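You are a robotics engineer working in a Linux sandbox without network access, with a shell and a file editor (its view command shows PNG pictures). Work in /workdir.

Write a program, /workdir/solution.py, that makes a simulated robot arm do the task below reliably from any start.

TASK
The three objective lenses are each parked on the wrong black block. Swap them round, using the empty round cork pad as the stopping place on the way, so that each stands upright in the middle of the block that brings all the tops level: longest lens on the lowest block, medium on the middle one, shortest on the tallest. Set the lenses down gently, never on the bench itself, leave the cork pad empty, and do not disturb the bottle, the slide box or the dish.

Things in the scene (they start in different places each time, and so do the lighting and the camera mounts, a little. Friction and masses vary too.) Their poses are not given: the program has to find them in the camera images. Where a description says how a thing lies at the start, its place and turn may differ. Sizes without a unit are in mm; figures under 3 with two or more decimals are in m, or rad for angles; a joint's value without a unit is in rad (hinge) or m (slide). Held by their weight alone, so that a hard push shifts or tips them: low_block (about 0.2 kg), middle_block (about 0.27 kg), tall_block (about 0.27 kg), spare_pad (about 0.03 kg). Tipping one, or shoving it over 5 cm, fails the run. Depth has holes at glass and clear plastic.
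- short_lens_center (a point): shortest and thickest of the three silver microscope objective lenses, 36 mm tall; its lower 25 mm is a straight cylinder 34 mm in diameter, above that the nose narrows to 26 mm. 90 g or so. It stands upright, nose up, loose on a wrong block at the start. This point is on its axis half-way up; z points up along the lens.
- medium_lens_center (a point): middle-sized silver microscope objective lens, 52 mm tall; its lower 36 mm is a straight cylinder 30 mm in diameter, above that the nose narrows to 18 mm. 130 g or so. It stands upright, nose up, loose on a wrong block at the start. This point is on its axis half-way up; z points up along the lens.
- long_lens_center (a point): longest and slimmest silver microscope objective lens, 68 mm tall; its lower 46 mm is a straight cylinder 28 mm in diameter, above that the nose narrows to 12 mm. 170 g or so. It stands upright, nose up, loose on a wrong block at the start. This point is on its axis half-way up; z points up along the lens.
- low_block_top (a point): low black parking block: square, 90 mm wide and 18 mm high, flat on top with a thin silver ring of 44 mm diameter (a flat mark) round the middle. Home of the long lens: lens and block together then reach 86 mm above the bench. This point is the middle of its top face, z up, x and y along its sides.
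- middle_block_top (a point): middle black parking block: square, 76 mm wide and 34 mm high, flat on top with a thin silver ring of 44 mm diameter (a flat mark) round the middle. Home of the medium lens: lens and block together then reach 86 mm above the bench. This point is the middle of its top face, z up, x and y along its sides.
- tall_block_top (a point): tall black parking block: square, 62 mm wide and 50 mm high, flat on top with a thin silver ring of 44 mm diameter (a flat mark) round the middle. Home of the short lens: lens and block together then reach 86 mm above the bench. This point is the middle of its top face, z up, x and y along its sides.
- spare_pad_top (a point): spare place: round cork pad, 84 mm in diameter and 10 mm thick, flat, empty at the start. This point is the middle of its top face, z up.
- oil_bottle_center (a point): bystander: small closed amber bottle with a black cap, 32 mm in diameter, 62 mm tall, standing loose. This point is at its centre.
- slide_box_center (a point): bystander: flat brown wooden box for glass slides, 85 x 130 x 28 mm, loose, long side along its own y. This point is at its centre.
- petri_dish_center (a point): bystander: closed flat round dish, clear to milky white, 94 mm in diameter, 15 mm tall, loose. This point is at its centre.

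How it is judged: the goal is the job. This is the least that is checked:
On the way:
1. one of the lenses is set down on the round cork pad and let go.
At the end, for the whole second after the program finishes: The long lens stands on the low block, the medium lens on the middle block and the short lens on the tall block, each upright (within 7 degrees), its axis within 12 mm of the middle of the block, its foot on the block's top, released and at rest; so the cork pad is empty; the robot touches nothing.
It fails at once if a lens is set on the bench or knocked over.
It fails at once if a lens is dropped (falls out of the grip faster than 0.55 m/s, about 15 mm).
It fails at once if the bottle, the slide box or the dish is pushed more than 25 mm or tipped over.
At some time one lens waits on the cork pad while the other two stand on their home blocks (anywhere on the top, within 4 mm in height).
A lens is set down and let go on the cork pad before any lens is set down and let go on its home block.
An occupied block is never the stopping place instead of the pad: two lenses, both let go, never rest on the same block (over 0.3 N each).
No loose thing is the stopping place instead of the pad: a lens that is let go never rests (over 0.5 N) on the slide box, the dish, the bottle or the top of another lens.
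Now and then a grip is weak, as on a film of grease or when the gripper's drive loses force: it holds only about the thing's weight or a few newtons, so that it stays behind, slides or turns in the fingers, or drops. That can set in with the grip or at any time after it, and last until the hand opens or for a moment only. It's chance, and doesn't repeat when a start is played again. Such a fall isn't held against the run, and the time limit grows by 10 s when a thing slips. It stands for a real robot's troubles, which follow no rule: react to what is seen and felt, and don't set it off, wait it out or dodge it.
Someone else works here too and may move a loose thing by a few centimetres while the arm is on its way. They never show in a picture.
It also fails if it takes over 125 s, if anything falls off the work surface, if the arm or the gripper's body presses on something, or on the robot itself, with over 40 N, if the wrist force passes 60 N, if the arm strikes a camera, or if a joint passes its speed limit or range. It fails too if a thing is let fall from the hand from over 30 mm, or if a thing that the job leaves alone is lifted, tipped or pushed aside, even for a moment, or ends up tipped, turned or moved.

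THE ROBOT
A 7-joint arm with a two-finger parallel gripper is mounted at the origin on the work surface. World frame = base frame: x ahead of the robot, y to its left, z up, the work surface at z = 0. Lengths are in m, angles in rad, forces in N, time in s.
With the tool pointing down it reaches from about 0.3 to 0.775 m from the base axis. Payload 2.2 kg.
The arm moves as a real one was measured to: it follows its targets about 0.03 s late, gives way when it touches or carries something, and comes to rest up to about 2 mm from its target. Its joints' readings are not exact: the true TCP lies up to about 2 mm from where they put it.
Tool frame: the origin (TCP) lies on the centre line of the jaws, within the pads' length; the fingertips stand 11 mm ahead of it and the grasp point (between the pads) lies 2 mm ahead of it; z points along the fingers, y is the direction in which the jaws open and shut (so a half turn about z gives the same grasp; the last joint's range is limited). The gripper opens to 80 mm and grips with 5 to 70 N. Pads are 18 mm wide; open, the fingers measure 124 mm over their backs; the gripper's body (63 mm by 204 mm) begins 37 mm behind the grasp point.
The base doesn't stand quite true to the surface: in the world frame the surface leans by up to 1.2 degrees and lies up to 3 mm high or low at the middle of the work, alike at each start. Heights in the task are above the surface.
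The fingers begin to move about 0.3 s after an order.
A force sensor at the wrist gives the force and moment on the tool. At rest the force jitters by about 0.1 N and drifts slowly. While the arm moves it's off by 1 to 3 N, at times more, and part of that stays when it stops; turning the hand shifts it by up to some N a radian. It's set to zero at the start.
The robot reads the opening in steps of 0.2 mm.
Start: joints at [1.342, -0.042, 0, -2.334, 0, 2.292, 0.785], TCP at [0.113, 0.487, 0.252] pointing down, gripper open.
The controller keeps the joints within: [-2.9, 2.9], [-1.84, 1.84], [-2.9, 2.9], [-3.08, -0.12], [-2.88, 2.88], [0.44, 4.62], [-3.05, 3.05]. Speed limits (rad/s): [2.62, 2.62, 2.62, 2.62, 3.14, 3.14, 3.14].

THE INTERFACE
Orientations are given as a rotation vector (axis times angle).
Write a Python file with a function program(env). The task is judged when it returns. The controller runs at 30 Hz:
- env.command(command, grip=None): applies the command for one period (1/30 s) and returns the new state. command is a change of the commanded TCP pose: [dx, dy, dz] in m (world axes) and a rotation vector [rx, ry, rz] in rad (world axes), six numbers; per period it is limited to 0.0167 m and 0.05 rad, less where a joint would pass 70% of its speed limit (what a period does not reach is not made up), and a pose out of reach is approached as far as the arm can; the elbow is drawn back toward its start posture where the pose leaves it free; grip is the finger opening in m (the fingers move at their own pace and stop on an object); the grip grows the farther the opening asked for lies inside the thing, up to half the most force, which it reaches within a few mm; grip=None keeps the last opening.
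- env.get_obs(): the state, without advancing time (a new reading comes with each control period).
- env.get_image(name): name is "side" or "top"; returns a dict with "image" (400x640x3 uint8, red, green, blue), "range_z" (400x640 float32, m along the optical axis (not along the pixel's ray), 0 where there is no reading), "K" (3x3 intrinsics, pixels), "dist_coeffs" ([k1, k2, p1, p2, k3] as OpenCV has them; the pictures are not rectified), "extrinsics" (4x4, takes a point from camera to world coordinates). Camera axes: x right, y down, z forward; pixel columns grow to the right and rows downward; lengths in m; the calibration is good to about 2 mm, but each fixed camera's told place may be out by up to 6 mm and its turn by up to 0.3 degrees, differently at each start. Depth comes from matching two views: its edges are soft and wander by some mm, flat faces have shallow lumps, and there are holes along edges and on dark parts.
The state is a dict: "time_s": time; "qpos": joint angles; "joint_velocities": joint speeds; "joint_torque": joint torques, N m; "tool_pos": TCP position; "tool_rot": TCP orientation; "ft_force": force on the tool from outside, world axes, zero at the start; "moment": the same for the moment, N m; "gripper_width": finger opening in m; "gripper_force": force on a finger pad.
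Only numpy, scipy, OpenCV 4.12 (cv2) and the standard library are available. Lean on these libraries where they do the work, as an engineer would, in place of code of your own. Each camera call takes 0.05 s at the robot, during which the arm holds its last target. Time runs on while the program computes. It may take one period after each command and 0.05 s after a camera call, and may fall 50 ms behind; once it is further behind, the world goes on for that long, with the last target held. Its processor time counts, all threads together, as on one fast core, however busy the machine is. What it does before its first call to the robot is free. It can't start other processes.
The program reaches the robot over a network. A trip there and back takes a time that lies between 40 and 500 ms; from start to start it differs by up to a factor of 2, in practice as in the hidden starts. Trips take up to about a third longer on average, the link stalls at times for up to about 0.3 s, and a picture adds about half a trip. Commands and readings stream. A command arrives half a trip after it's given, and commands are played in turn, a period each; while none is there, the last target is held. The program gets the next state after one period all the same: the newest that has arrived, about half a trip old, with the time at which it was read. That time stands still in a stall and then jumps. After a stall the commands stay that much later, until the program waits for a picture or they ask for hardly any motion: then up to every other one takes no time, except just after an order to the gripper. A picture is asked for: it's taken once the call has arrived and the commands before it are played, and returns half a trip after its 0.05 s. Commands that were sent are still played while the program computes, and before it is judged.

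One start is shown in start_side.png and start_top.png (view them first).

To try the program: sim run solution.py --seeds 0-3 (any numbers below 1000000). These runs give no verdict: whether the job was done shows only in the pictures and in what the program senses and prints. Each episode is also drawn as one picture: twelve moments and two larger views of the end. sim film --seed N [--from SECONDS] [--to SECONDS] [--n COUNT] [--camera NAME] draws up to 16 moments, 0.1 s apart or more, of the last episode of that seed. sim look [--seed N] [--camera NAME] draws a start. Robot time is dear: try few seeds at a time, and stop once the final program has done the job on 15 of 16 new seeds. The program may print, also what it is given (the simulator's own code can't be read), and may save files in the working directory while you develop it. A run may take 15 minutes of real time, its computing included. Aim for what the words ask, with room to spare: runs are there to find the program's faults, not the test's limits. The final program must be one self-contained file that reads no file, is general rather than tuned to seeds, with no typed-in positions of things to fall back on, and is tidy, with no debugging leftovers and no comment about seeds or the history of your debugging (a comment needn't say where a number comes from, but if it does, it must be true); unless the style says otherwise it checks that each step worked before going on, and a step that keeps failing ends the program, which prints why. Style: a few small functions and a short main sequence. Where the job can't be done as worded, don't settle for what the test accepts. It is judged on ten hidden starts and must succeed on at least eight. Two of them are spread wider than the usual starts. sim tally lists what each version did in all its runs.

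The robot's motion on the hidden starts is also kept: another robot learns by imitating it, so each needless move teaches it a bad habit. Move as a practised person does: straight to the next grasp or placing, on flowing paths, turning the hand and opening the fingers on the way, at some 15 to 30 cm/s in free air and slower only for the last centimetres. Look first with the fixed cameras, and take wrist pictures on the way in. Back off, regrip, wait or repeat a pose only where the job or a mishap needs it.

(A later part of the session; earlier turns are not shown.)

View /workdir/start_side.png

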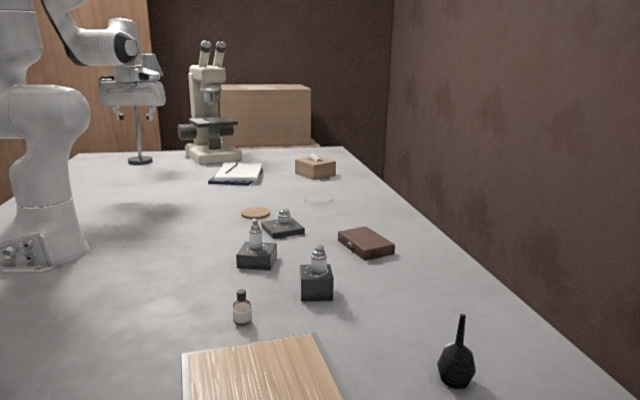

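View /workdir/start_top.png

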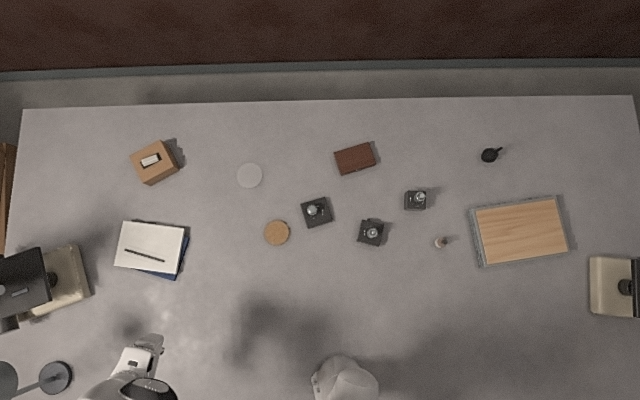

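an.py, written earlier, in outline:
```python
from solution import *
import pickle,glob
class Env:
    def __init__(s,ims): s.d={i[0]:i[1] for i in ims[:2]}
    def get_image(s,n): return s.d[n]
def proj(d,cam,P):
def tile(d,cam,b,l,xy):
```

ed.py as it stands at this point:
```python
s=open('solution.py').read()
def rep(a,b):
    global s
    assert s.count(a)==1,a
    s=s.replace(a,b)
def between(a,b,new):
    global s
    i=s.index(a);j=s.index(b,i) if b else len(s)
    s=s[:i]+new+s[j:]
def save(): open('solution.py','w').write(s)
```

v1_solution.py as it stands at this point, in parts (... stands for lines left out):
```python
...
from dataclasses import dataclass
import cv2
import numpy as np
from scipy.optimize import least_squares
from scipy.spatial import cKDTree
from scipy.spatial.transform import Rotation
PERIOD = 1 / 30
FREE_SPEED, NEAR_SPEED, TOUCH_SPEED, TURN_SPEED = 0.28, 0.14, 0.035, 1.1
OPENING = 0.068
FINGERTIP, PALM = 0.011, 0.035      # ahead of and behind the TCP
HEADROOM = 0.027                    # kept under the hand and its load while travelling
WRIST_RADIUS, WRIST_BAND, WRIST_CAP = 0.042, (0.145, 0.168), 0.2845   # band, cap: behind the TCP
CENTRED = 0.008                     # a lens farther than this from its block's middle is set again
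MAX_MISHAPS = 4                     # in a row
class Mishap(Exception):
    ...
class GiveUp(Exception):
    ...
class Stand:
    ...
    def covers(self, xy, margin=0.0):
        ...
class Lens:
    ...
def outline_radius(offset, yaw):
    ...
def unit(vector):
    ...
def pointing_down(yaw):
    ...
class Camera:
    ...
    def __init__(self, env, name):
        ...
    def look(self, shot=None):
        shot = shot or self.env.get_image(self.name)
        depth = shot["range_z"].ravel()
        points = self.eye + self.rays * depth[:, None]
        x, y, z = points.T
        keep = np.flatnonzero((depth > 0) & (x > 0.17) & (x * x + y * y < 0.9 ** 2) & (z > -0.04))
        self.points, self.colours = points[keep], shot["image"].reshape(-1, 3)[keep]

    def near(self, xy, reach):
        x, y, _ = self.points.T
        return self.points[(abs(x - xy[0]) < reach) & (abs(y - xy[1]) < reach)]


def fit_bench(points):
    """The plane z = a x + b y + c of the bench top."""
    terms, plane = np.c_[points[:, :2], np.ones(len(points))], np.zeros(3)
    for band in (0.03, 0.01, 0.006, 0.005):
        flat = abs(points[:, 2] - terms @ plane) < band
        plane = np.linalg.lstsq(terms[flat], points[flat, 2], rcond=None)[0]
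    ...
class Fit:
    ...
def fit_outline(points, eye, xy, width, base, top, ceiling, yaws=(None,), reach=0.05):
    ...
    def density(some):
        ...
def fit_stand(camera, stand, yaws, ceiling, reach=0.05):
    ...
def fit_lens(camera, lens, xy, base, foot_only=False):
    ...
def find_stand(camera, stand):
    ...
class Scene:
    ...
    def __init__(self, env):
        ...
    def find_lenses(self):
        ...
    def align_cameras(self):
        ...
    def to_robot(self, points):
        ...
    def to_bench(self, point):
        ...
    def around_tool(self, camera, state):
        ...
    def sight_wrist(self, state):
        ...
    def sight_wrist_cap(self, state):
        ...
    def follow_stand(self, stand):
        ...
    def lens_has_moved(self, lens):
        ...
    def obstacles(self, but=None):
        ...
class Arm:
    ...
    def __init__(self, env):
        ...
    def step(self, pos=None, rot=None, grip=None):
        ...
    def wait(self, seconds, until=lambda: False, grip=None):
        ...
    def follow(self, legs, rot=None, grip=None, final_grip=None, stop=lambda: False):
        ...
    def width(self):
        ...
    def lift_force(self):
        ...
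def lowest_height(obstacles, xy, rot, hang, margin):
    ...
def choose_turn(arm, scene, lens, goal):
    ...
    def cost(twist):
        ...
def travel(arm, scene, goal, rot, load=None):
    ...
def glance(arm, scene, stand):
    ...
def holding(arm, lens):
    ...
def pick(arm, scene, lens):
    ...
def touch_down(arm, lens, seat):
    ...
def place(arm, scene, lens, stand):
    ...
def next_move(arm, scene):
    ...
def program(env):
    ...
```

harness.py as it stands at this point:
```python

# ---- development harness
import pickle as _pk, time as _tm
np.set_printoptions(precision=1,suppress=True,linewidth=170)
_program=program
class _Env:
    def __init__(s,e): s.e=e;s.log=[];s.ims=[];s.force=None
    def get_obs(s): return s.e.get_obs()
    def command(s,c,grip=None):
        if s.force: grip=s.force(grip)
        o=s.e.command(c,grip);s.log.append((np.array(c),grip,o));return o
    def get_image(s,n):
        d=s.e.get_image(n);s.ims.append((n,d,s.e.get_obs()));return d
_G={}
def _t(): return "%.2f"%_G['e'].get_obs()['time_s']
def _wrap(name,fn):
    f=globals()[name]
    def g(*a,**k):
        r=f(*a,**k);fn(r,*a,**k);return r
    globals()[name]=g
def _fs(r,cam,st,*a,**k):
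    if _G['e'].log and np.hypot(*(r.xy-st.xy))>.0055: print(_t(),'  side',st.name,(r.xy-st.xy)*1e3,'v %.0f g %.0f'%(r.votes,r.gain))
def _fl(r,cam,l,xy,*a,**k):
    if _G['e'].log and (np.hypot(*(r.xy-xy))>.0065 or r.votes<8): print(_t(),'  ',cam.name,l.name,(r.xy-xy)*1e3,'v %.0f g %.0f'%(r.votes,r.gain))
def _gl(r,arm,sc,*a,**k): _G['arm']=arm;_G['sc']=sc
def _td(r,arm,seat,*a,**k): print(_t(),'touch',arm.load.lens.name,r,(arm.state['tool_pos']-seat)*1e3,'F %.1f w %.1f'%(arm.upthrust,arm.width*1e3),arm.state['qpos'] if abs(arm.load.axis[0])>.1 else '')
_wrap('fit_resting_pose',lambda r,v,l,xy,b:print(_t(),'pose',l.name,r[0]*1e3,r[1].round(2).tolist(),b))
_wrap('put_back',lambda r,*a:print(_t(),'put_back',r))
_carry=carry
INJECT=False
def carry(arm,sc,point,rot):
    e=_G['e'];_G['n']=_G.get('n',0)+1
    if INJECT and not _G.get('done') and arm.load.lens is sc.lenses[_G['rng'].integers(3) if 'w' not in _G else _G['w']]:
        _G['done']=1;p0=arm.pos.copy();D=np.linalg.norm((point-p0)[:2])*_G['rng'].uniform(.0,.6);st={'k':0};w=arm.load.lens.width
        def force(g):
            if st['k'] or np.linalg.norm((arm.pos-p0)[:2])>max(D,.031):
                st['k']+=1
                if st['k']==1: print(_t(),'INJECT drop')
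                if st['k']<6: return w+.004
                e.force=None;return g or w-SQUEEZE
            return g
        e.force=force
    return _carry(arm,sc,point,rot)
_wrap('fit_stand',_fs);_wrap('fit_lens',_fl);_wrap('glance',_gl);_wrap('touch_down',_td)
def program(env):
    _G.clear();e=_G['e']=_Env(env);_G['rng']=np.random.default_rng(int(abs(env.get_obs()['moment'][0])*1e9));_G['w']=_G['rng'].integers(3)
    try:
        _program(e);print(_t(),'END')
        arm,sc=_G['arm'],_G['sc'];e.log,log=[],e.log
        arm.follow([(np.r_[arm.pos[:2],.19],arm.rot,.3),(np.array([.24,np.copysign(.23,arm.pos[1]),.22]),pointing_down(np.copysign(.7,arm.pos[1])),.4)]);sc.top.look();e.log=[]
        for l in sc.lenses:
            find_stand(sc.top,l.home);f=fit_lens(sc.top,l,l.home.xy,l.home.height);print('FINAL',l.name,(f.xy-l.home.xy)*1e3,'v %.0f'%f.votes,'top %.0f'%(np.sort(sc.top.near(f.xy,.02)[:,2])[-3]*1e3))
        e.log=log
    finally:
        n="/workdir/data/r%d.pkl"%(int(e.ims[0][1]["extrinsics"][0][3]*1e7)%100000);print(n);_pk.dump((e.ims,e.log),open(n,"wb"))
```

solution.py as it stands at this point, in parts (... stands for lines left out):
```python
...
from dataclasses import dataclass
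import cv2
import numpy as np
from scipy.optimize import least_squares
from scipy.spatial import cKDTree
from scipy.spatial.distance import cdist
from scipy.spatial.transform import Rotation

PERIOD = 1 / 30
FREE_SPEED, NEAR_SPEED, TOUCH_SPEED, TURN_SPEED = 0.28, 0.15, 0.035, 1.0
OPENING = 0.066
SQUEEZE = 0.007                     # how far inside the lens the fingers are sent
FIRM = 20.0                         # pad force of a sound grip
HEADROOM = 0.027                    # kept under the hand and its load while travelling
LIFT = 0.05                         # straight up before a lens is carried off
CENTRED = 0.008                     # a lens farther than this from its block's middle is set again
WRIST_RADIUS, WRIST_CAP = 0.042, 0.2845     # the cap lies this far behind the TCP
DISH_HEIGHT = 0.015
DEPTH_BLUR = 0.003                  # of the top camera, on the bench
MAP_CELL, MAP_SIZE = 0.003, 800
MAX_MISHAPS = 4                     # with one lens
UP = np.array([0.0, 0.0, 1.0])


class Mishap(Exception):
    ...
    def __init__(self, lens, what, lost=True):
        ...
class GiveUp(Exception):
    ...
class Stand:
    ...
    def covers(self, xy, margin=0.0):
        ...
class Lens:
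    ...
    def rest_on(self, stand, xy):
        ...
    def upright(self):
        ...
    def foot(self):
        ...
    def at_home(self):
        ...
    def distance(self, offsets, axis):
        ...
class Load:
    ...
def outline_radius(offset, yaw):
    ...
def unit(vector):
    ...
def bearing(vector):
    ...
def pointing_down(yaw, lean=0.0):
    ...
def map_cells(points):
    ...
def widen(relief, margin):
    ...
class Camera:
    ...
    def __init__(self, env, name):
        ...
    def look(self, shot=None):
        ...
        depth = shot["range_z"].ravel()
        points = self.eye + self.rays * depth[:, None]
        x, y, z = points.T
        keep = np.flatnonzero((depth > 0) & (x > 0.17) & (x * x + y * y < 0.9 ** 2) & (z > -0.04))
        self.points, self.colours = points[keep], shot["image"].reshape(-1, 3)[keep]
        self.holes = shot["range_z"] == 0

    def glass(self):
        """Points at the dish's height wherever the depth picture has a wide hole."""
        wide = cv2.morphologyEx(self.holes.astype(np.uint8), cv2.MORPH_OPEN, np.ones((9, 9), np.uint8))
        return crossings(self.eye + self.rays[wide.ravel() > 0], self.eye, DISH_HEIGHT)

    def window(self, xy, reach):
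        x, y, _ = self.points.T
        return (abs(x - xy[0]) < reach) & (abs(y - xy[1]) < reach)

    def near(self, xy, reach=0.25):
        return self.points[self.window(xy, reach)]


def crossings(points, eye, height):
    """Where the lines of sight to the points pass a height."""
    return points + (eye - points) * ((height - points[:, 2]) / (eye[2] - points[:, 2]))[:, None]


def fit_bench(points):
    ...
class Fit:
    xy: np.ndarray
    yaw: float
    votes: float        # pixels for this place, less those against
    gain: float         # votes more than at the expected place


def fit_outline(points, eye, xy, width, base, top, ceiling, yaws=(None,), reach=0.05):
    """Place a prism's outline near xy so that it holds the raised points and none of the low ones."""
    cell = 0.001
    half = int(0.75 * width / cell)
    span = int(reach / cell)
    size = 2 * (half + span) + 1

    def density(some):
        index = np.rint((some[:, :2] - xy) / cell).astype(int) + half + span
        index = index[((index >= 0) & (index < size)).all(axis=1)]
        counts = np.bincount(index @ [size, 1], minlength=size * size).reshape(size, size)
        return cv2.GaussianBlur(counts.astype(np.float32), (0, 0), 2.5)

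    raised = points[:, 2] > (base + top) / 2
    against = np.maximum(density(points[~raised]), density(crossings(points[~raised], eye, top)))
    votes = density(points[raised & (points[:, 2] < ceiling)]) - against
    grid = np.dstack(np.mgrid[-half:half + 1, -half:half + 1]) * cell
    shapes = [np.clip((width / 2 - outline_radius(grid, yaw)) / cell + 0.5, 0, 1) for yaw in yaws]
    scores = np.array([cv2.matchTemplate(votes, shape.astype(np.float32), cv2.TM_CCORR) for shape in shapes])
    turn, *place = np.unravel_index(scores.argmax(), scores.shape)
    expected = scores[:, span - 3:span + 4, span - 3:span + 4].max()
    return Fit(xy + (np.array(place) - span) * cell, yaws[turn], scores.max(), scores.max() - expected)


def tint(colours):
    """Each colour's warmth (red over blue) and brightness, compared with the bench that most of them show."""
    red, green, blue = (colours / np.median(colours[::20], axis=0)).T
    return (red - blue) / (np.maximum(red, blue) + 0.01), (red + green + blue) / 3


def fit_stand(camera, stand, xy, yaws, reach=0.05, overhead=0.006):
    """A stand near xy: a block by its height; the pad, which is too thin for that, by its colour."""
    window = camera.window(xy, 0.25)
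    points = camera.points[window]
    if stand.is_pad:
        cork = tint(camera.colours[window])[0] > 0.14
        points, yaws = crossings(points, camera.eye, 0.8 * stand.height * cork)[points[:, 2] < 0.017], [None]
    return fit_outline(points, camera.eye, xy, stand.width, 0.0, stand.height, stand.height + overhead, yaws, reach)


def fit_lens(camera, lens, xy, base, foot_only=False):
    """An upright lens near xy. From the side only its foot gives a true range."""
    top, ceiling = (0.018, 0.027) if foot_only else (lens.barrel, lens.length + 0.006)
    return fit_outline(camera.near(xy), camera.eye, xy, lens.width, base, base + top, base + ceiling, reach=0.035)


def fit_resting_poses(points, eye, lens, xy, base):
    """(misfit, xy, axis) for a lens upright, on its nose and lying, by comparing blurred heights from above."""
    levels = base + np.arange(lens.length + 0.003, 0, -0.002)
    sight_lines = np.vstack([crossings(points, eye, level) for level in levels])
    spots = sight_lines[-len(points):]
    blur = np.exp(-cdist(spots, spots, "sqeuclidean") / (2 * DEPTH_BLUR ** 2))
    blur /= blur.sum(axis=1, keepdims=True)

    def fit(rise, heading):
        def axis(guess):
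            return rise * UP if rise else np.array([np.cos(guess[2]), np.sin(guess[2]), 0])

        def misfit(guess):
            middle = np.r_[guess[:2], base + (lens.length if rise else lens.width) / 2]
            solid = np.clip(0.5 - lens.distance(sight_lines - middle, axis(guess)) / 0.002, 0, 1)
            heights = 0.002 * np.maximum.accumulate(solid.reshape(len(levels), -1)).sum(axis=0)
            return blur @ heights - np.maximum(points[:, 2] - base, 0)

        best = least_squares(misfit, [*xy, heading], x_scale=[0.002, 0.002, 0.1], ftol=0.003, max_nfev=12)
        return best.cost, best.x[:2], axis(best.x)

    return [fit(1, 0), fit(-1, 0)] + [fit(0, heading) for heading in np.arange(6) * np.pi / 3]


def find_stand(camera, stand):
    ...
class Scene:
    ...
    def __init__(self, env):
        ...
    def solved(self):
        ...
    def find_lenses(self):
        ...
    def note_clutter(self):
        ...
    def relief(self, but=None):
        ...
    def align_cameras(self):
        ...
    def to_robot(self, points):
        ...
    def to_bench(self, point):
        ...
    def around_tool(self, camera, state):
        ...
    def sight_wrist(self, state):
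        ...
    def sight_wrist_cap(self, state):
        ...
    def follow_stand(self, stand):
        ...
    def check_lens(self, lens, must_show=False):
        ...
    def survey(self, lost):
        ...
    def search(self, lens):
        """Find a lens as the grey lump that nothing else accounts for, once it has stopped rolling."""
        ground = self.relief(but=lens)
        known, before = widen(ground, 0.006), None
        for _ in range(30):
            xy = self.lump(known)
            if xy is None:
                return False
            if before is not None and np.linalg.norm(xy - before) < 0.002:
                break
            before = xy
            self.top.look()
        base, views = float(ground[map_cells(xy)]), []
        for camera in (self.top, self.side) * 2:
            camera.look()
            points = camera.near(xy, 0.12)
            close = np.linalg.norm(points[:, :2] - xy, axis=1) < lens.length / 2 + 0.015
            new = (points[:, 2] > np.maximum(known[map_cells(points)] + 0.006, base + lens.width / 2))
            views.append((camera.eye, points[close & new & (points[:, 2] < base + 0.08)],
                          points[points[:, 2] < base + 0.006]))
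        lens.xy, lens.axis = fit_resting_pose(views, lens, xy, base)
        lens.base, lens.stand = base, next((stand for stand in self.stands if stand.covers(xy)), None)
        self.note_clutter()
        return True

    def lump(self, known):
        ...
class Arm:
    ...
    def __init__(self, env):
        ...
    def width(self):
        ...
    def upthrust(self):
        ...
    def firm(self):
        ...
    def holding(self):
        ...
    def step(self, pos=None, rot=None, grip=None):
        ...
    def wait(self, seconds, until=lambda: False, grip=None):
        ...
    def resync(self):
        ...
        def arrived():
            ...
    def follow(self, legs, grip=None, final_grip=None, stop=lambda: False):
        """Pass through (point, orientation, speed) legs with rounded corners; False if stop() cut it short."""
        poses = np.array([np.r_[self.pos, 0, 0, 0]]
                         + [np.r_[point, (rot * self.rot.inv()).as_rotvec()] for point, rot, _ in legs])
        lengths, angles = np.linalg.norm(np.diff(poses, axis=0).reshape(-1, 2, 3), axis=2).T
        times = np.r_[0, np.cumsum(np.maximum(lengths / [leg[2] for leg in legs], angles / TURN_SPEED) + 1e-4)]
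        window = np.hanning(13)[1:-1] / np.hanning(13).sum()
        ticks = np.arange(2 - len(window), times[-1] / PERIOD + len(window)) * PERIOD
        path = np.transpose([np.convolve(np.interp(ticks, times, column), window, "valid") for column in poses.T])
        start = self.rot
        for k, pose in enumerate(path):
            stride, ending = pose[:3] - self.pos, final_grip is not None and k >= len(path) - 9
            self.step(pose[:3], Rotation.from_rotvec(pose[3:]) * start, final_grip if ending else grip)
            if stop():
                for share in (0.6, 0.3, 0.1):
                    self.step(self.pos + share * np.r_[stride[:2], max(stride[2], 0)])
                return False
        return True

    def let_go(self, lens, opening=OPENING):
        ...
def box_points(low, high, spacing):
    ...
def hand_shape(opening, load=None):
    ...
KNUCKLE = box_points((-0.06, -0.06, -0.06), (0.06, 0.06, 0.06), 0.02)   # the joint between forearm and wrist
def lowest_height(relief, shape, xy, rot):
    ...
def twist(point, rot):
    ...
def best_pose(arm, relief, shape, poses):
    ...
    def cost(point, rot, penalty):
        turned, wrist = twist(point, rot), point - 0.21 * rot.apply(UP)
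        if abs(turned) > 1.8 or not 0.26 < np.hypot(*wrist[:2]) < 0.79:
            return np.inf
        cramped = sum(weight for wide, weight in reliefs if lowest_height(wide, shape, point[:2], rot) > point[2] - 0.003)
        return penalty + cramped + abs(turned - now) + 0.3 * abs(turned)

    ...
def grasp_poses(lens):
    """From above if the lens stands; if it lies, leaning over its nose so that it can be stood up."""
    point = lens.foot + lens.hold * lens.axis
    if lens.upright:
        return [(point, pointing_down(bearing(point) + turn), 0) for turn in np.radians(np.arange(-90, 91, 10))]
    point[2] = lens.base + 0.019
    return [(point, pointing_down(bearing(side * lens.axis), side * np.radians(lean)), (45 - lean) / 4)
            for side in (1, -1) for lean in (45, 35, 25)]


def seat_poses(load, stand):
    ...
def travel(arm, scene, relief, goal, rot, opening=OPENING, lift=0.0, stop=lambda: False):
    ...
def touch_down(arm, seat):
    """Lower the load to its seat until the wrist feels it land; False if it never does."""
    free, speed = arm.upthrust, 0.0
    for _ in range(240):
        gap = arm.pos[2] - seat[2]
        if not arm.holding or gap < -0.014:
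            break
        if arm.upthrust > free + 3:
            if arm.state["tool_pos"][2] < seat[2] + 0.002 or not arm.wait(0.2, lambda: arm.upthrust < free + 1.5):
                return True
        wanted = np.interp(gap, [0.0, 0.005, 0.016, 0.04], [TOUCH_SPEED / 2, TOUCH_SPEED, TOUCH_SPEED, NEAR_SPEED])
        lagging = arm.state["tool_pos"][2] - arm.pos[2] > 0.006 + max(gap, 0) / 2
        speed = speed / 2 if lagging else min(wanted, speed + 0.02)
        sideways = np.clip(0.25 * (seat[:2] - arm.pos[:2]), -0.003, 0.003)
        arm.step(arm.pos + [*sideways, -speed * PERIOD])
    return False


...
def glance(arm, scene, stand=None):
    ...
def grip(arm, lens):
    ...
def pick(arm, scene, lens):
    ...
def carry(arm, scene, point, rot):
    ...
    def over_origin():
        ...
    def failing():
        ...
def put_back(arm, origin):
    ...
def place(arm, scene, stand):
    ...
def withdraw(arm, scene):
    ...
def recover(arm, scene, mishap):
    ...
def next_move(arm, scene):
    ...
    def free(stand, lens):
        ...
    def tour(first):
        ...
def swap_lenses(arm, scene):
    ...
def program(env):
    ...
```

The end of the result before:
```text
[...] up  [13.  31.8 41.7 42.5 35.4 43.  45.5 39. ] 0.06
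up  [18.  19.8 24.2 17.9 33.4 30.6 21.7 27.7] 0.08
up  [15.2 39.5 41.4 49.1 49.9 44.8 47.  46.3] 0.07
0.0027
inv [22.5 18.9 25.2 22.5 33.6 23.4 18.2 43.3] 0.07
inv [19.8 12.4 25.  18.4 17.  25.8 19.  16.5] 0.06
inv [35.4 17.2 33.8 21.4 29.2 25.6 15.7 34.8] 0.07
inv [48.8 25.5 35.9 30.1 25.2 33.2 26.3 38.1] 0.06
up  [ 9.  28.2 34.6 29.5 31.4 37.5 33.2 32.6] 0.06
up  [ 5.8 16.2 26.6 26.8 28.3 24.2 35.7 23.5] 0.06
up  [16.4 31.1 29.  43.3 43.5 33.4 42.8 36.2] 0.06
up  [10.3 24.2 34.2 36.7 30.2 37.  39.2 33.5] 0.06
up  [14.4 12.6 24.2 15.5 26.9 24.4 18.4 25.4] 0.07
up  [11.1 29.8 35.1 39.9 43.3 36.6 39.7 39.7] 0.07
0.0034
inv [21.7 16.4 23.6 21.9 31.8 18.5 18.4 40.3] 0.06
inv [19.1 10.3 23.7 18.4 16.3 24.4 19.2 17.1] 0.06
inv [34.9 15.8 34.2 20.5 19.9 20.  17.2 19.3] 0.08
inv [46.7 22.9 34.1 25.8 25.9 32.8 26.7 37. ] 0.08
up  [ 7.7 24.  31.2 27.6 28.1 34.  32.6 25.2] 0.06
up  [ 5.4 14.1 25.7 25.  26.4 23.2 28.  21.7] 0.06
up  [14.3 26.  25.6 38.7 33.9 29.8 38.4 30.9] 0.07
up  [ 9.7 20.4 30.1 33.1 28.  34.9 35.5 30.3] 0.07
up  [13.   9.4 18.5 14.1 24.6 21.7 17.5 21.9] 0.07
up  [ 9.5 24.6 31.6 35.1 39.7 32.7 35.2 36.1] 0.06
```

```bash
cd /workdir; cat > an5.py <<'E'
from an import *
def var(cam,st,k):
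    w=cam.window(st.xy,.25);p=cam.points[w];wm=tint(cam.colours[w])[0];h=p[:,2]
    if k==1: c=wm>.14;p=crossings(p,cam.eye,.008*c)[np.where(c,h<.017,h<.005)]
    if k==2: c=(wm>.14)|(h>.007);p=crossings(p,cam.eye,.008*c)[np.where(c,h<.016,h<.004)]
    if k==3: c=(np.clip(wm/.25,0,1)+h/.01>.9);p=crossings(p,cam.eye,.008*c)[h<.016]
    f=fit_outline(p,cam.eye,st.xy,st.width,0,.01,.016);return '%4d,%4d v%4d g%4d |'%(*np.rint((f.xy-st.xy)*1e3),f.votes,f.gain)
for f in sorted(glob.glob('data/[rh]*')+glob.glob('old/r*')):
    ims,log=pickle.load(open(f,'rb'));sc=Scene(Env(ims));print(f)
    for i,(n,d,o) in enumerate(ims):
        if n=='side' and (i==1 or np.hypot(*(o['tool_pos'][:2]-sc.pad.xy))<.05):
            sc.side.look(d);print('%3d'%o['time_s'],*[var(sc.side,sc.pad,k) for k in range(4)])
    if 'r' in f: sc.top.look(ims[-1][1]);a=sc.pad.xy;find_stand(sc.top,sc.pad);print('  top end',(sc.pad.xy-a)*1e3)
E
python3 an5.py
```

```text
data/h1367.pkl
data/h2832.pkl
  2    2,   6 v  15 g   3 |    0,   2 v 133 g   0 |    1,   2 v 137 g   0 |    1,  -6 v 128 g   3 |
data/h3437.pkl
data/r2110.pkl
  0    0,   0 v 137 g   0 |    1,  -1 v 113 g   0 |    0,   0 v 127 g   0 |    0,   0 v 121 g   0 |
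 13  -18,  13 v 176 g  65 |  -15,  22 v 119 g  65 |  -16,  25 v 147 g  66 |  -15,  27 v 136 g  78 |
 31   -6,   9 v 145 g  17 |   -5,  20 v  93 g  10 |   -5,  20 v 119 g  24 |   -5,  21 v 110 g  26 |
  top end [-4.2 11.5]
data/r61249.pkl
  0   -4,   0 v 214 g   0 |   -4,  -1 v 146 g   0 |   -3,   4 v 191 g   0 |   -3,   5 v 192 g   1 |
  7   13,  -7 v 222 g  61 |   13, -10 v 139 g  42 |   14,  -2 v 205 g  49 |   14,  -3 v 203 g  51 |
 24   15,  -8 v 201 g  68 |   15,  -4 v 111 g  35 |   15,  -2 v 181 g  49 |   16,  -2 v 173 g  57 |
  top end [16.6 -9.9]
data/r66991.pkl
  0    2,  -2 v 335 g   0 |    1,   0 v 414 g   0 |    1,   0 v 415 g   0 |    2,  -2 v 388 g   0 |
  6    3,  -1 v 358 g   0 |    1,  -1 v 408 g   0 |    1,   0 v 411 g   0 |    2,  -1 v 392 g   0 |
 30    3,  -1 v 322 g   0 |    1,  -2 v 351 g   0 |    1,  -1 v 351 g   0 |    1,   0 v 342 g   0 |
  top end [0.4 0.5]
data/r74298.pkl
  0    1,   3 v 156 g   0 |    5,   2 v 129 g   1 |    2,   3 v 152 g   0 |    3,   4 v 145 g   0 |
  5   -1,   0 v 135 g   0 |   17,  -1 v  63 g  17 |    1,  -1 v 111 g   0 |    2,  -3 v 111 g   0 |
 45    2,   1 v 125 g   0 |    7,   4 v  43 g   2 |    2,   0 v 111 g   0 |    2,  -4 v 104 g   0 |
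  top end [-0.2 -0.1]
old/r2110.pkl
  0   -1,  -2 v 136 g   0 |    1,  -1 v 109 g   0 |    1,   0 v 123 g   0 |    0,   0 v 118 g   0 |
  7  -14,  23 v 141 g 101 |  -12,  22 v 103 g  56 |  -13,  26 v 122 g  70 |  -13,  26 v 120 g  70 |
 24  -13,  20 v 125 g  72 |  -13,  23 v  84 g  48 |  -13,  24 v 103 g  56 |  -12,  32 v  97 g  57 |
  top end [-13.5  21.3]
old/r33717.pkl
  0    0,   4 v 267 g   2 |    0,   4 v 298 g   0 |    1,   4 v 300 g   0 |    0,   4 v 293 g   0 |
  6   -1,   6 v 292 g   9 |    1,   6 v 307 g   3 |    1,   6 v 312 g   4 |    1,   7 v 315 g   7 |
 25    1,   5 v 242 g   3 |    1,   4 v 255 g   0 |    1,   5 v 250 g   1 |    1,   6 v 249 g   2 |
  top end [0.2 0.3]
old/r48865.pkl
  0   -1,   0 v 479 g   0 |   -2,   1 v 582 g   0 |   -2,   1 v 585 g   0 |   -2,   0 v 556 g   0 |
  7   -1,   1 v 469 g   0 |   -2,   0 v 544 g   0 |   -2,   0 v 541 g   0 |   -2,   0 v 524 g   0 |
 23    0,   1 v 388 g   0 |   -2,  -1 v 474 g   0 |   -2,   0 v 470 g   0 |   -2,  -1 v 447 g   0 |
  top end [ 0.8 -0.4]
old/r61249.pkl
  0   -2,  -3 v 237 g   0 |   -2,   1 v 157 g   0 |    0,   8 v 218 g   4 |   -1,   9 v 212 g  11 |
  6   16, -10 v 223 g  74 |   15, -11 v 116 g  41 |   15,  -3 v 212 g  47 |   15,  -3 v 198 g  51 |
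 22   15,  -9 v 164 g  70 |   15,  -4 v  76 g  35 |   15,  -3 v 156 g  53 |   15,  -3 v 135 g  54 |
  top end [17.  -8.8]
```

```bash
cd /workdir; python3 - <<'E'
from ed import *
rep('def fit_outline(points, eye, xy','def fit_outline(camera, xy')
rep('    raised = points[:, 2] >','    points = camera.near(xy, 0.25)\n    raised = points[:, 2] >')
rep('crossings(points[~raised], eye, top)','crossings(points[~raised], camera.eye, top)')
between('    def window(self','def crossings','''    def near(self, xy, reach):
        x, y, _ = self.points.T
        return self.points[(abs(x - xy[0]) < reach) & (abs(y - xy[1]) < reach)]


''')
between('def fit_stand','def fit_lens','''def fit_stand(camera, stand, xy, yaws, reach=0.05, overhead=0.006):
    """A stand near xy; points up to some way overhead count as part of it."""
    return fit_outline(camera, xy, stand.width, 0.0, stand.height, stand.height + overhead,
                       [None] if stand.is_pad else yaws, reach)


''')
rep('fit_outline(camera.near(xy), camera.eye, xy,','fit_outline(camera, xy,')
rep('DEPTH_BLUR = 0.003 ','DEPTH_BLUR = 0.0026')
rep('0.042, 0.2845 ','0.0435, 0.2845')
rep('FIRM = 20.0','FIRM = 27.0')
rep('''def fit_resting_poses(points, eye, lens, xy, base):
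    """(misfit, xy, axis) for a lens upright, on its nose and lying, by comparing blurred heights from above."""''','''def fit_resting_pose(points, eye, lens, xy, base):
    """(xy, axis) of a lens that is upright, on its nose or lying, by comparing blurred heights from above."""''')
rep('''        return best.cost, best.x[:2], axis(best.x)

    return [fit(1, 0), fit(-1, 0)] + [fit(0, heading) for heading in np.arange(6) * np.pi / 3]''','''        return best.cost * (0.8 if rise > 0 else 1), best.x[:2], axis(best.x)

    fits = [fit(1, 0), fit(-1, 0)] + [fit(0, heading) for heading in np.arange(8) * np.pi / 4]
    return min(fits, key=lambda found: found[0])[1:]''')
rep('''        best = least_squares(misfit, [*xy, heading], x_scale=[0.002, 0.002, 0.1], ftol=0.003, max_nfev=12)''','''        best = least_squares(misfit, np.zeros(3), x_scale=[0.003, 0.003, 0.2], ftol=0.002, max_nfev=12)''')
rep('np.cos(guess[2]), np.sin(guess[2])','np.cos(heading + guess[2]), np.sin(heading + guess[2])')
rep('np.r_[guess[:2], base','np.r_[xy + guess[:2], base')
rep('else 1), best.x[:2]','else 1), xy + best.x[:2]')
rep('''    def glass(self):''','''    def stare(self, count=5):
        """Like look(), with the depth averaged over several pictures."""
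        shots = [self.env.get_image(self.name) for _ in range(count)]
        depths = np.array([shot["range_z"] for shot in shots])
        self.look({**shots[0], "range_z": depths.sum(axis=0) / np.maximum((depths > 0).sum(axis=0), 1)})

    def glass(self):''')
between('        base, views = float','        lens.base, lens.stand = base','''        self.top.stare()
        base, points = float(ground[map_cells(xy)]), self.top.near(xy, lens.length / 2 + 0.014)
        points = points[(known[map_cells(points)] < base + 0.006) & (points[:, 2] < base + 0.08)]
        lens.xy, lens.axis = fit_resting_pose(points, self.top.eye, lens, xy, base)
''')
rep('''    point = lens.foot + lens.hold * lens.axis
    if lens.upright:
''','''    if lens.upright:
        point = lens.foot + lens.hold * UP
''')
rep('''    point[2] = lens.base + 0.019
''','''    point = np.r_[(lens.foot + min(lens.hold, 0.031) * lens.axis)[:2], lens.base + 0.0165]
''')
rep('''        cramped = sum(weight for wide, weight in reliefs if lowest_height(wide, shape, point[:2], rot) > point[2] - 0.003)''','''        cramped = sum(weight for wide, weight in reliefs
                      if lowest_height(wide, shape, point[:2], rot) > point[2] - 0.002)''')
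rep('np.hanning(13)[1:-1] / np.hanning(13).sum()','np.hanning(15)[1:-1] / np.hanning(15).sum()')
rep('[0.0, 0.005, 0.016, 0.04], [TOUCH_SPEED / 2,','[0.002, 0.008, 0.016, 0.04], [TOUCH_SPEED / 2,')
save()
h=open('harness.py').read()
h=h.replace("_G['rng'].uniform(.0,.6)","_G['rng'].uniform(.0,.3)").replace("max(D,.031)","max(D,.002)").replace("_G['w']=_G['rng'].integers(3)","_G['w']=_G['rng'].integers(3)")
open('harness.py','w').write(h)
E
mkdir -p old2; mv data/r* old2/; (cat solution.py harness.py; echo "INJECT=True") > dev.py; sim run dev.py --seeds 9-13
```

```text
seed 9: stopped at 15.94 s: the program stopped with an error, or used up its computing time (15.94 s, 0.33 s of it while the program computed)
  peaks (forces smoothed over 0.04 s; joint_speed as a share of its limit): {'wrist_N': 11.32, 'joint_speed': 0.49}; upsets: ['spare_pad was moved 22 mm at 5.2 s']
  printed:
    Traceback (most recent call last):
      File "/workdir/dev.py", line 791, in swap_lenses
        place(arm, scene, stand)
        ~~~~~^^^^^^^^^^^^^^^^^^^
      File "/workdir/dev.py", line 718, in place
        carry(arm, scene, point, rot)
        ~~~~~^^^^^^^^^^^^^^^^^^^^^^^^
      File "/workdir/dev.py", line 846, in carry
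        return _carry(arm,sc,point,rot)
      File "/workdir/dev.py", line 697, in carry
        raise Mishap(lens, "slipped from the grip", lost=not (over_origin() and lens.upright))
    program.Mishap: the long lens slipped from the grip
    
    During handling of the above exception, another exception occurred:
    
    Traceback (most recent call last):
      File "/workdir/dev.py", line 851, in program
        _program(e);print(_t(),'END')
        ~~~~~~~~^^^
      File "/workdir/dev.py", line 800, in program
        swap_lenses(Arm(env), Scene(env))
        ~~~~~~~~~~~^^^^^^^^^^^^^^^^^^^^^^
      File "/workdir/dev.py", line 795, in swap_lenses
        recover(arm, scene, mishap)
        ~~~~~~~^^^^^^^^^^^^^^^^^^^^
      File "/workdir/dev.py", line 754, in recover
        found = scene.survey(None if arm.load else lens)
      File "/workdir/dev.py", line 415, in survey
        return lost is None or self.search(lost)
                               ~~~~~~~~~~~^^^^^^
      File "/workdir/dev.py", line 432, in search
        lens.xy, lens.axis = fit_resting_pose(points, self.top.eye, lens, xy, base)
                             ~~~~~~~~~~~~~~~~^^^^^^^^^^^^^^^^^^^^^^^^^^^^^^^^^^^^^^
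      File "/workdir/dev.py", line 822, in g
        r=f(*a,**k);fn(r,*a,**k);return r
                    ~~^^^^^^^^^^
    TypeError: <lambda>() takes 5 positional arguments but 6 were given
    6.08   side cork pad [-19. -11.] v 256 g 152
    7.05 touch short lens True [-1.   1.  -0.2] F 13.7 w 33.3 
    11.72 INJECT drop
    Mishap: the long lens slipped from the grip
    14.96    top medium lens [8. 5.] v 35 g 14
    /workdir/data/r61243.pkl
seed 10: stopped at 10.04 s: the program stopped with an error, or used up its computing time (10.04 s, 0.3 s of it while the program computed)
  peaks (forces smoothed over 0.04 s; joint_speed as a share of its limit): {'wrist_N': 5.96, 'joint_speed': 0.34}
  printed:
    Traceback (most recent call last):
      File "/workdir/dev.py", line 791, in swap_lenses
        place(arm, scene, stand)
        ~~~~~^^^^^^^^^^^^^^^^^^^
      File "/workdir/dev.py", line 718, in place
        carry(arm, scene, point, rot)
        ~~~~~^^^^^^^^^^^^^^^^^^^^^^^^
      File "/workdir/dev.py", line 846, in carry
        return _carry(arm,sc,point,rot)
      File "/workdir/dev.py", line 697, in carry
        raise Mishap(lens, "slipped from the grip", lost=not (over_origin() and lens.upright))
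    program.Mishap: the medium lens slipped from the grip
    
    During handling of the above exception, another exception occurred:
    
    Traceback (most recent call last):
      File "/workdir/dev.py", line 851, in program
        _program(e);print(_t(),'END')
        ~~~~~~~~^^^
      File "/workdir/dev.py", line 800, in program
        swap_lenses(Arm(env), Scene(env))
        ~~~~~~~~~~~^^^^^^^^^^^^^^^^^^^^^^
      File "/workdir/dev.py", line 795, in swap_lenses
        recover(arm, scene, mishap)
        ~~~~~~~^^^^^^^^^^^^^^^^^^^^
      File "/workdir/dev.py", line 754, in recover
        found = scene.survey(None if arm.load else lens)
      File "/workdir/dev.py", line 415, in survey
        return lost is None or self.search(lost)
                               ~~~~~~~~~~~^^^^^^
      File "/workdir/dev.py", line 432, in search
        lens.xy, lens.axis = fit_resting_pose(points, self.top.eye, lens, xy, base)
                             ~~~~~~~~~~~~~~~~^^^^^^^^^^^^^^^^^^^^^^^^^^^^^^^^^^^^^^
      File "/workdir/dev.py", line 822, in g
        r=f(*a,**k);fn(r,*a,**k);return r
                    ~~^^^^^^^^^^
    TypeError: <lambda>() takes 5 positional arguments but 6 were given
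    3.00   side tall block [3. 7.] v 58 g 5
    5.30 INJECT drop
    Mishap: the medium lens slipped from the grip
    9.28    top short lens [-1.  9.] v 52 g 16
    9.34    top long lens [11. -6.] v 33 g 26
    /workdir/data/r26181.pkl
seed 11: stopped at 17.76 s: the program stopped with an error, or used up its computing time (17.76 s, 0.34 s of it while the program computed)
  peaks (forces smoothed over 0.04 s; joint_speed as a share of its limit): {'wrist_N': 3.77, 'joint_speed': 0.33}
  printed:
    Traceback (most recent call last):
      File "/workdir/dev.py", line 791, in swap_lenses
        place(arm, scene, stand)
        ~~~~~^^^^^^^^^^^^^^^^^^^
      File "/workdir/dev.py", line 718, in place
        carry(arm, scene, point, rot)
        ~~~~~^^^^^^^^^^^^^^^^^^^^^^^^
      File "/workdir/dev.py", line 846, in carry
        return _carry(arm,sc,point,rot)
      File "/workdir/dev.py", line 697, in carry
        raise Mishap(lens, "slipped from the grip", lost=not (over_origin() and lens.upright))
    program.Mishap: the medium lens slipped from the grip
    
    During handling of the above exception, another exception occurred:
    
    Traceback (most recent call last):
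      File "/workdir/dev.py", line 851, in program
        _program(e);print(_t(),'END')
        ~~~~~~~~^^^
      File "/workdir/dev.py", line 800, in program
        swap_lenses(Arm(env), Scene(env))
        ~~~~~~~~~~~^^^^^^^^^^^^^^^^^^^^^^
      File "/workdir/dev.py", line 795, in swap_lenses
        recover(arm, scene, mishap)
        ~~~~~~~^^^^^^^^^^^^^^^^^^^^
      File "/workdir/dev.py", line 754, in recover
        found = scene.survey(None if arm.load else lens)
      File "/workdir/dev.py", line 415, in survey
        return lost is None or self.search(lost)
                               ~~~~~~~~~~~^^^^^^
      File "/workdir/dev.py", line 432, in search
        lens.xy, lens.axis = fit_resting_pose(points, self.top.eye, lens, xy, base)
                             ~~~~~~~~~~~~~~~~^^^^^^^^^^^^^^^^^^^^^^^^^^^^^^^^^^^^^^
      File "/workdir/dev.py", line 822, in g
        r=f(*a,**k);fn(r,*a,**k);return r
                    ~~^^^^^^^^^^
    TypeError: <lambda>() takes 5 positional arguments but 6 were given
    8.38 touch long lens True [-1.1  1.9 -0.3] F 2.6 w 27.3 
    13.33 INJECT drop
    Mishap: the medium lens slipped from the grip
    16.77    top short lens [ -8. -13.] v 58 g 42
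    /workdir/data/r26953.pkl
seed 12: stopped at 4.94 s: the program stopped with an error, or used up its computing time (4.94 s, 0.34 s of it while the program computed)
  peaks (forces smoothed over 0.04 s; joint_speed as a share of its limit): {'wrist_N': 4.62, 'joint_speed': 0.48}
  printed:
    Traceback (most recent call last):
      File "/workdir/dev.py", line 790, in swap_lenses
        pick(arm, scene, lens)
        ~~~~^^^^^^^^^^^^^^^^^^
      File "/workdir/dev.py", line 669, in pick
        scene.check_lens(other)
        ~~~~~~~~~~~~~~~~^^^^^^^
      File "/workdir/dev.py", line 404, in check_lens
        raise Mishap(lens, "is not seen where it should be")
    program.Mishap: the long lens is not seen where it should be
    
    During handling of the above exception, another exception occurred:
    
    Traceback (most recent call last):
      File "/workdir/dev.py", line 851, in program
        _program(e);print(_t(),'END')
        ~~~~~~~~^^^
      File "/workdir/dev.py", line 800, in program
        swap_lenses(Arm(env), Scene(env))
        ~~~~~~~~~~~^^^^^^^^^^^^^^^^^^^^^^
      File "/workdir/dev.py", line 795, in swap_lenses
        recover(arm, scene, mishap)
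        ~~~~~~~^^^^^^^^^^^^^^^^^^^^
      File "/workdir/dev.py", line 754, in recover
        found = scene.survey(None if arm.load else lens)
      File "/workdir/dev.py", line 415, in survey
        return lost is None or self.search(lost)
                               ~~~~~~~~~~~^^^^^^
      File "/workdir/dev.py", line 432, in search
        lens.xy, lens.axis = fit_resting_pose(points, self.top.eye, lens, xy, base)
                             ~~~~~~~~~~~~~~~~^^^^^^^^^^^^^^^^^^^^^^^^^^^^^^^^^^^^^^
      File "/workdir/dev.py", line 822, in g
        r=f(*a,**k);fn(r,*a,**k);return r
                    ~~^^^^^^^^^^
    TypeError: <lambda>() takes 5 positional arguments but 6 were given
    2.33   side middle block [-8. -3.] v 111 g 10
    2.33    side long lens [-8. -6.] v 25 g 8
    Mishap: the long lens is not seen where it should be
    3.94    top short lens [ 0. 15.] v 66 g 48
    /workdir/data/r42898.pkl
seed 13: stopped at 26.47 s: the program stopped with an error, or used up its computing time (26.47 s, 0.28 s of it while the program computed)
  peaks (forces smoothed over 0.04 s; joint_speed as a share of its limit): {'wrist_N': 9.1, 'joint_speed': 0.44}; upsets: ['spare_pad was moved 32 mm at 6.1 s']
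  printed:
    Traceback (most recent call last):
      File "/workdir/dev.py", line 791, in swap_lenses
        place(arm, scene, stand)
        ~~~~~^^^^^^^^^^^^^^^^^^^
      File "/workdir/dev.py", line 718, in place
        carry(arm, scene, point, rot)
        ~~~~~^^^^^^^^^^^^^^^^^^^^^^^^
      File "/workdir/dev.py", line 846, in carry
        return _carry(arm,sc,point,rot)
      File "/workdir/dev.py", line 697, in carry
        raise Mishap(lens, "slipped from the grip", lost=not (over_origin() and lens.upright))
    program.Mishap: the medium lens slipped from the grip
    
    During handling of the above exception, another exception occurred:
    
    Traceback (most recent call last):
      File "/workdir/dev.py", line 851, in program
        _program(e);print(_t(),'END')
        ~~~~~~~~^^^
      File "/workdir/dev.py", line 800, in program
        swap_lenses(Arm(env), Scene(env))
        ~~~~~~~~~~~^^^^^^^^^^^^^^^^^^^^^^
      File "/workdir/dev.py", line 795, in swap_lenses
        recover(arm, scene, mishap)
        ~~~~~~~^^^^^^^^^^^^^^^^^^^^
      File "/workdir/dev.py", line 754, in recover
        found = scene.survey(None if arm.load else lens)
      File "/workdir/dev.py", line 415, in survey
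        return lost is None or self.search(lost)
                               ~~~~~~~~~~~^^^^^^
      File "/workdir/dev.py", line 432, in search
        lens.xy, lens.axis = fit_resting_pose(points, self.top.eye, lens, xy, base)
                             ~~~~~~~~~~~~~~~~^^^^^^^^^^^^^^^^^^^^^^^^^^^^^^^^^^^^^^
      File "/workdir/dev.py", line 822, in g
        r=f(*a,**k);fn(r,*a,**k);return r
                    ~~^^^^^^^^^^
    TypeError: <lambda>() takes 5 positional arguments but 6 were given
    7.47   side cork pad [-14. -23.] v 729 g 324
    8.47 touch short lens True [-0.8  1.3  0.3] F 5.8 w 33.3 
    15.98 touch long lens True [-1.  -0.2 -1. ] F 5.2 w 27.3 
    21.12 INJECT drop
    Mishap: the medium lens slipped from the grip
    25.64   side middle block [3.5 9.4] v 380 g 0
    25.64   side cork pad [-6.9 -1.7] v 375 g 0
    /workdir/data/r8081.pkl
seed 9 drawn, picture: /workdir/pics/film_22_9.png
seed 10 drawn, picture: /workdir/pics/film_22_10.png
seed 11 drawn, picture: /workdir/pics/film_22_11.png
seed 12 drawn, picture: /workdir/pics/film_22_12.png
seed 13 drawn, picture: /workdir/pics/film_22_13.png
5 run
```

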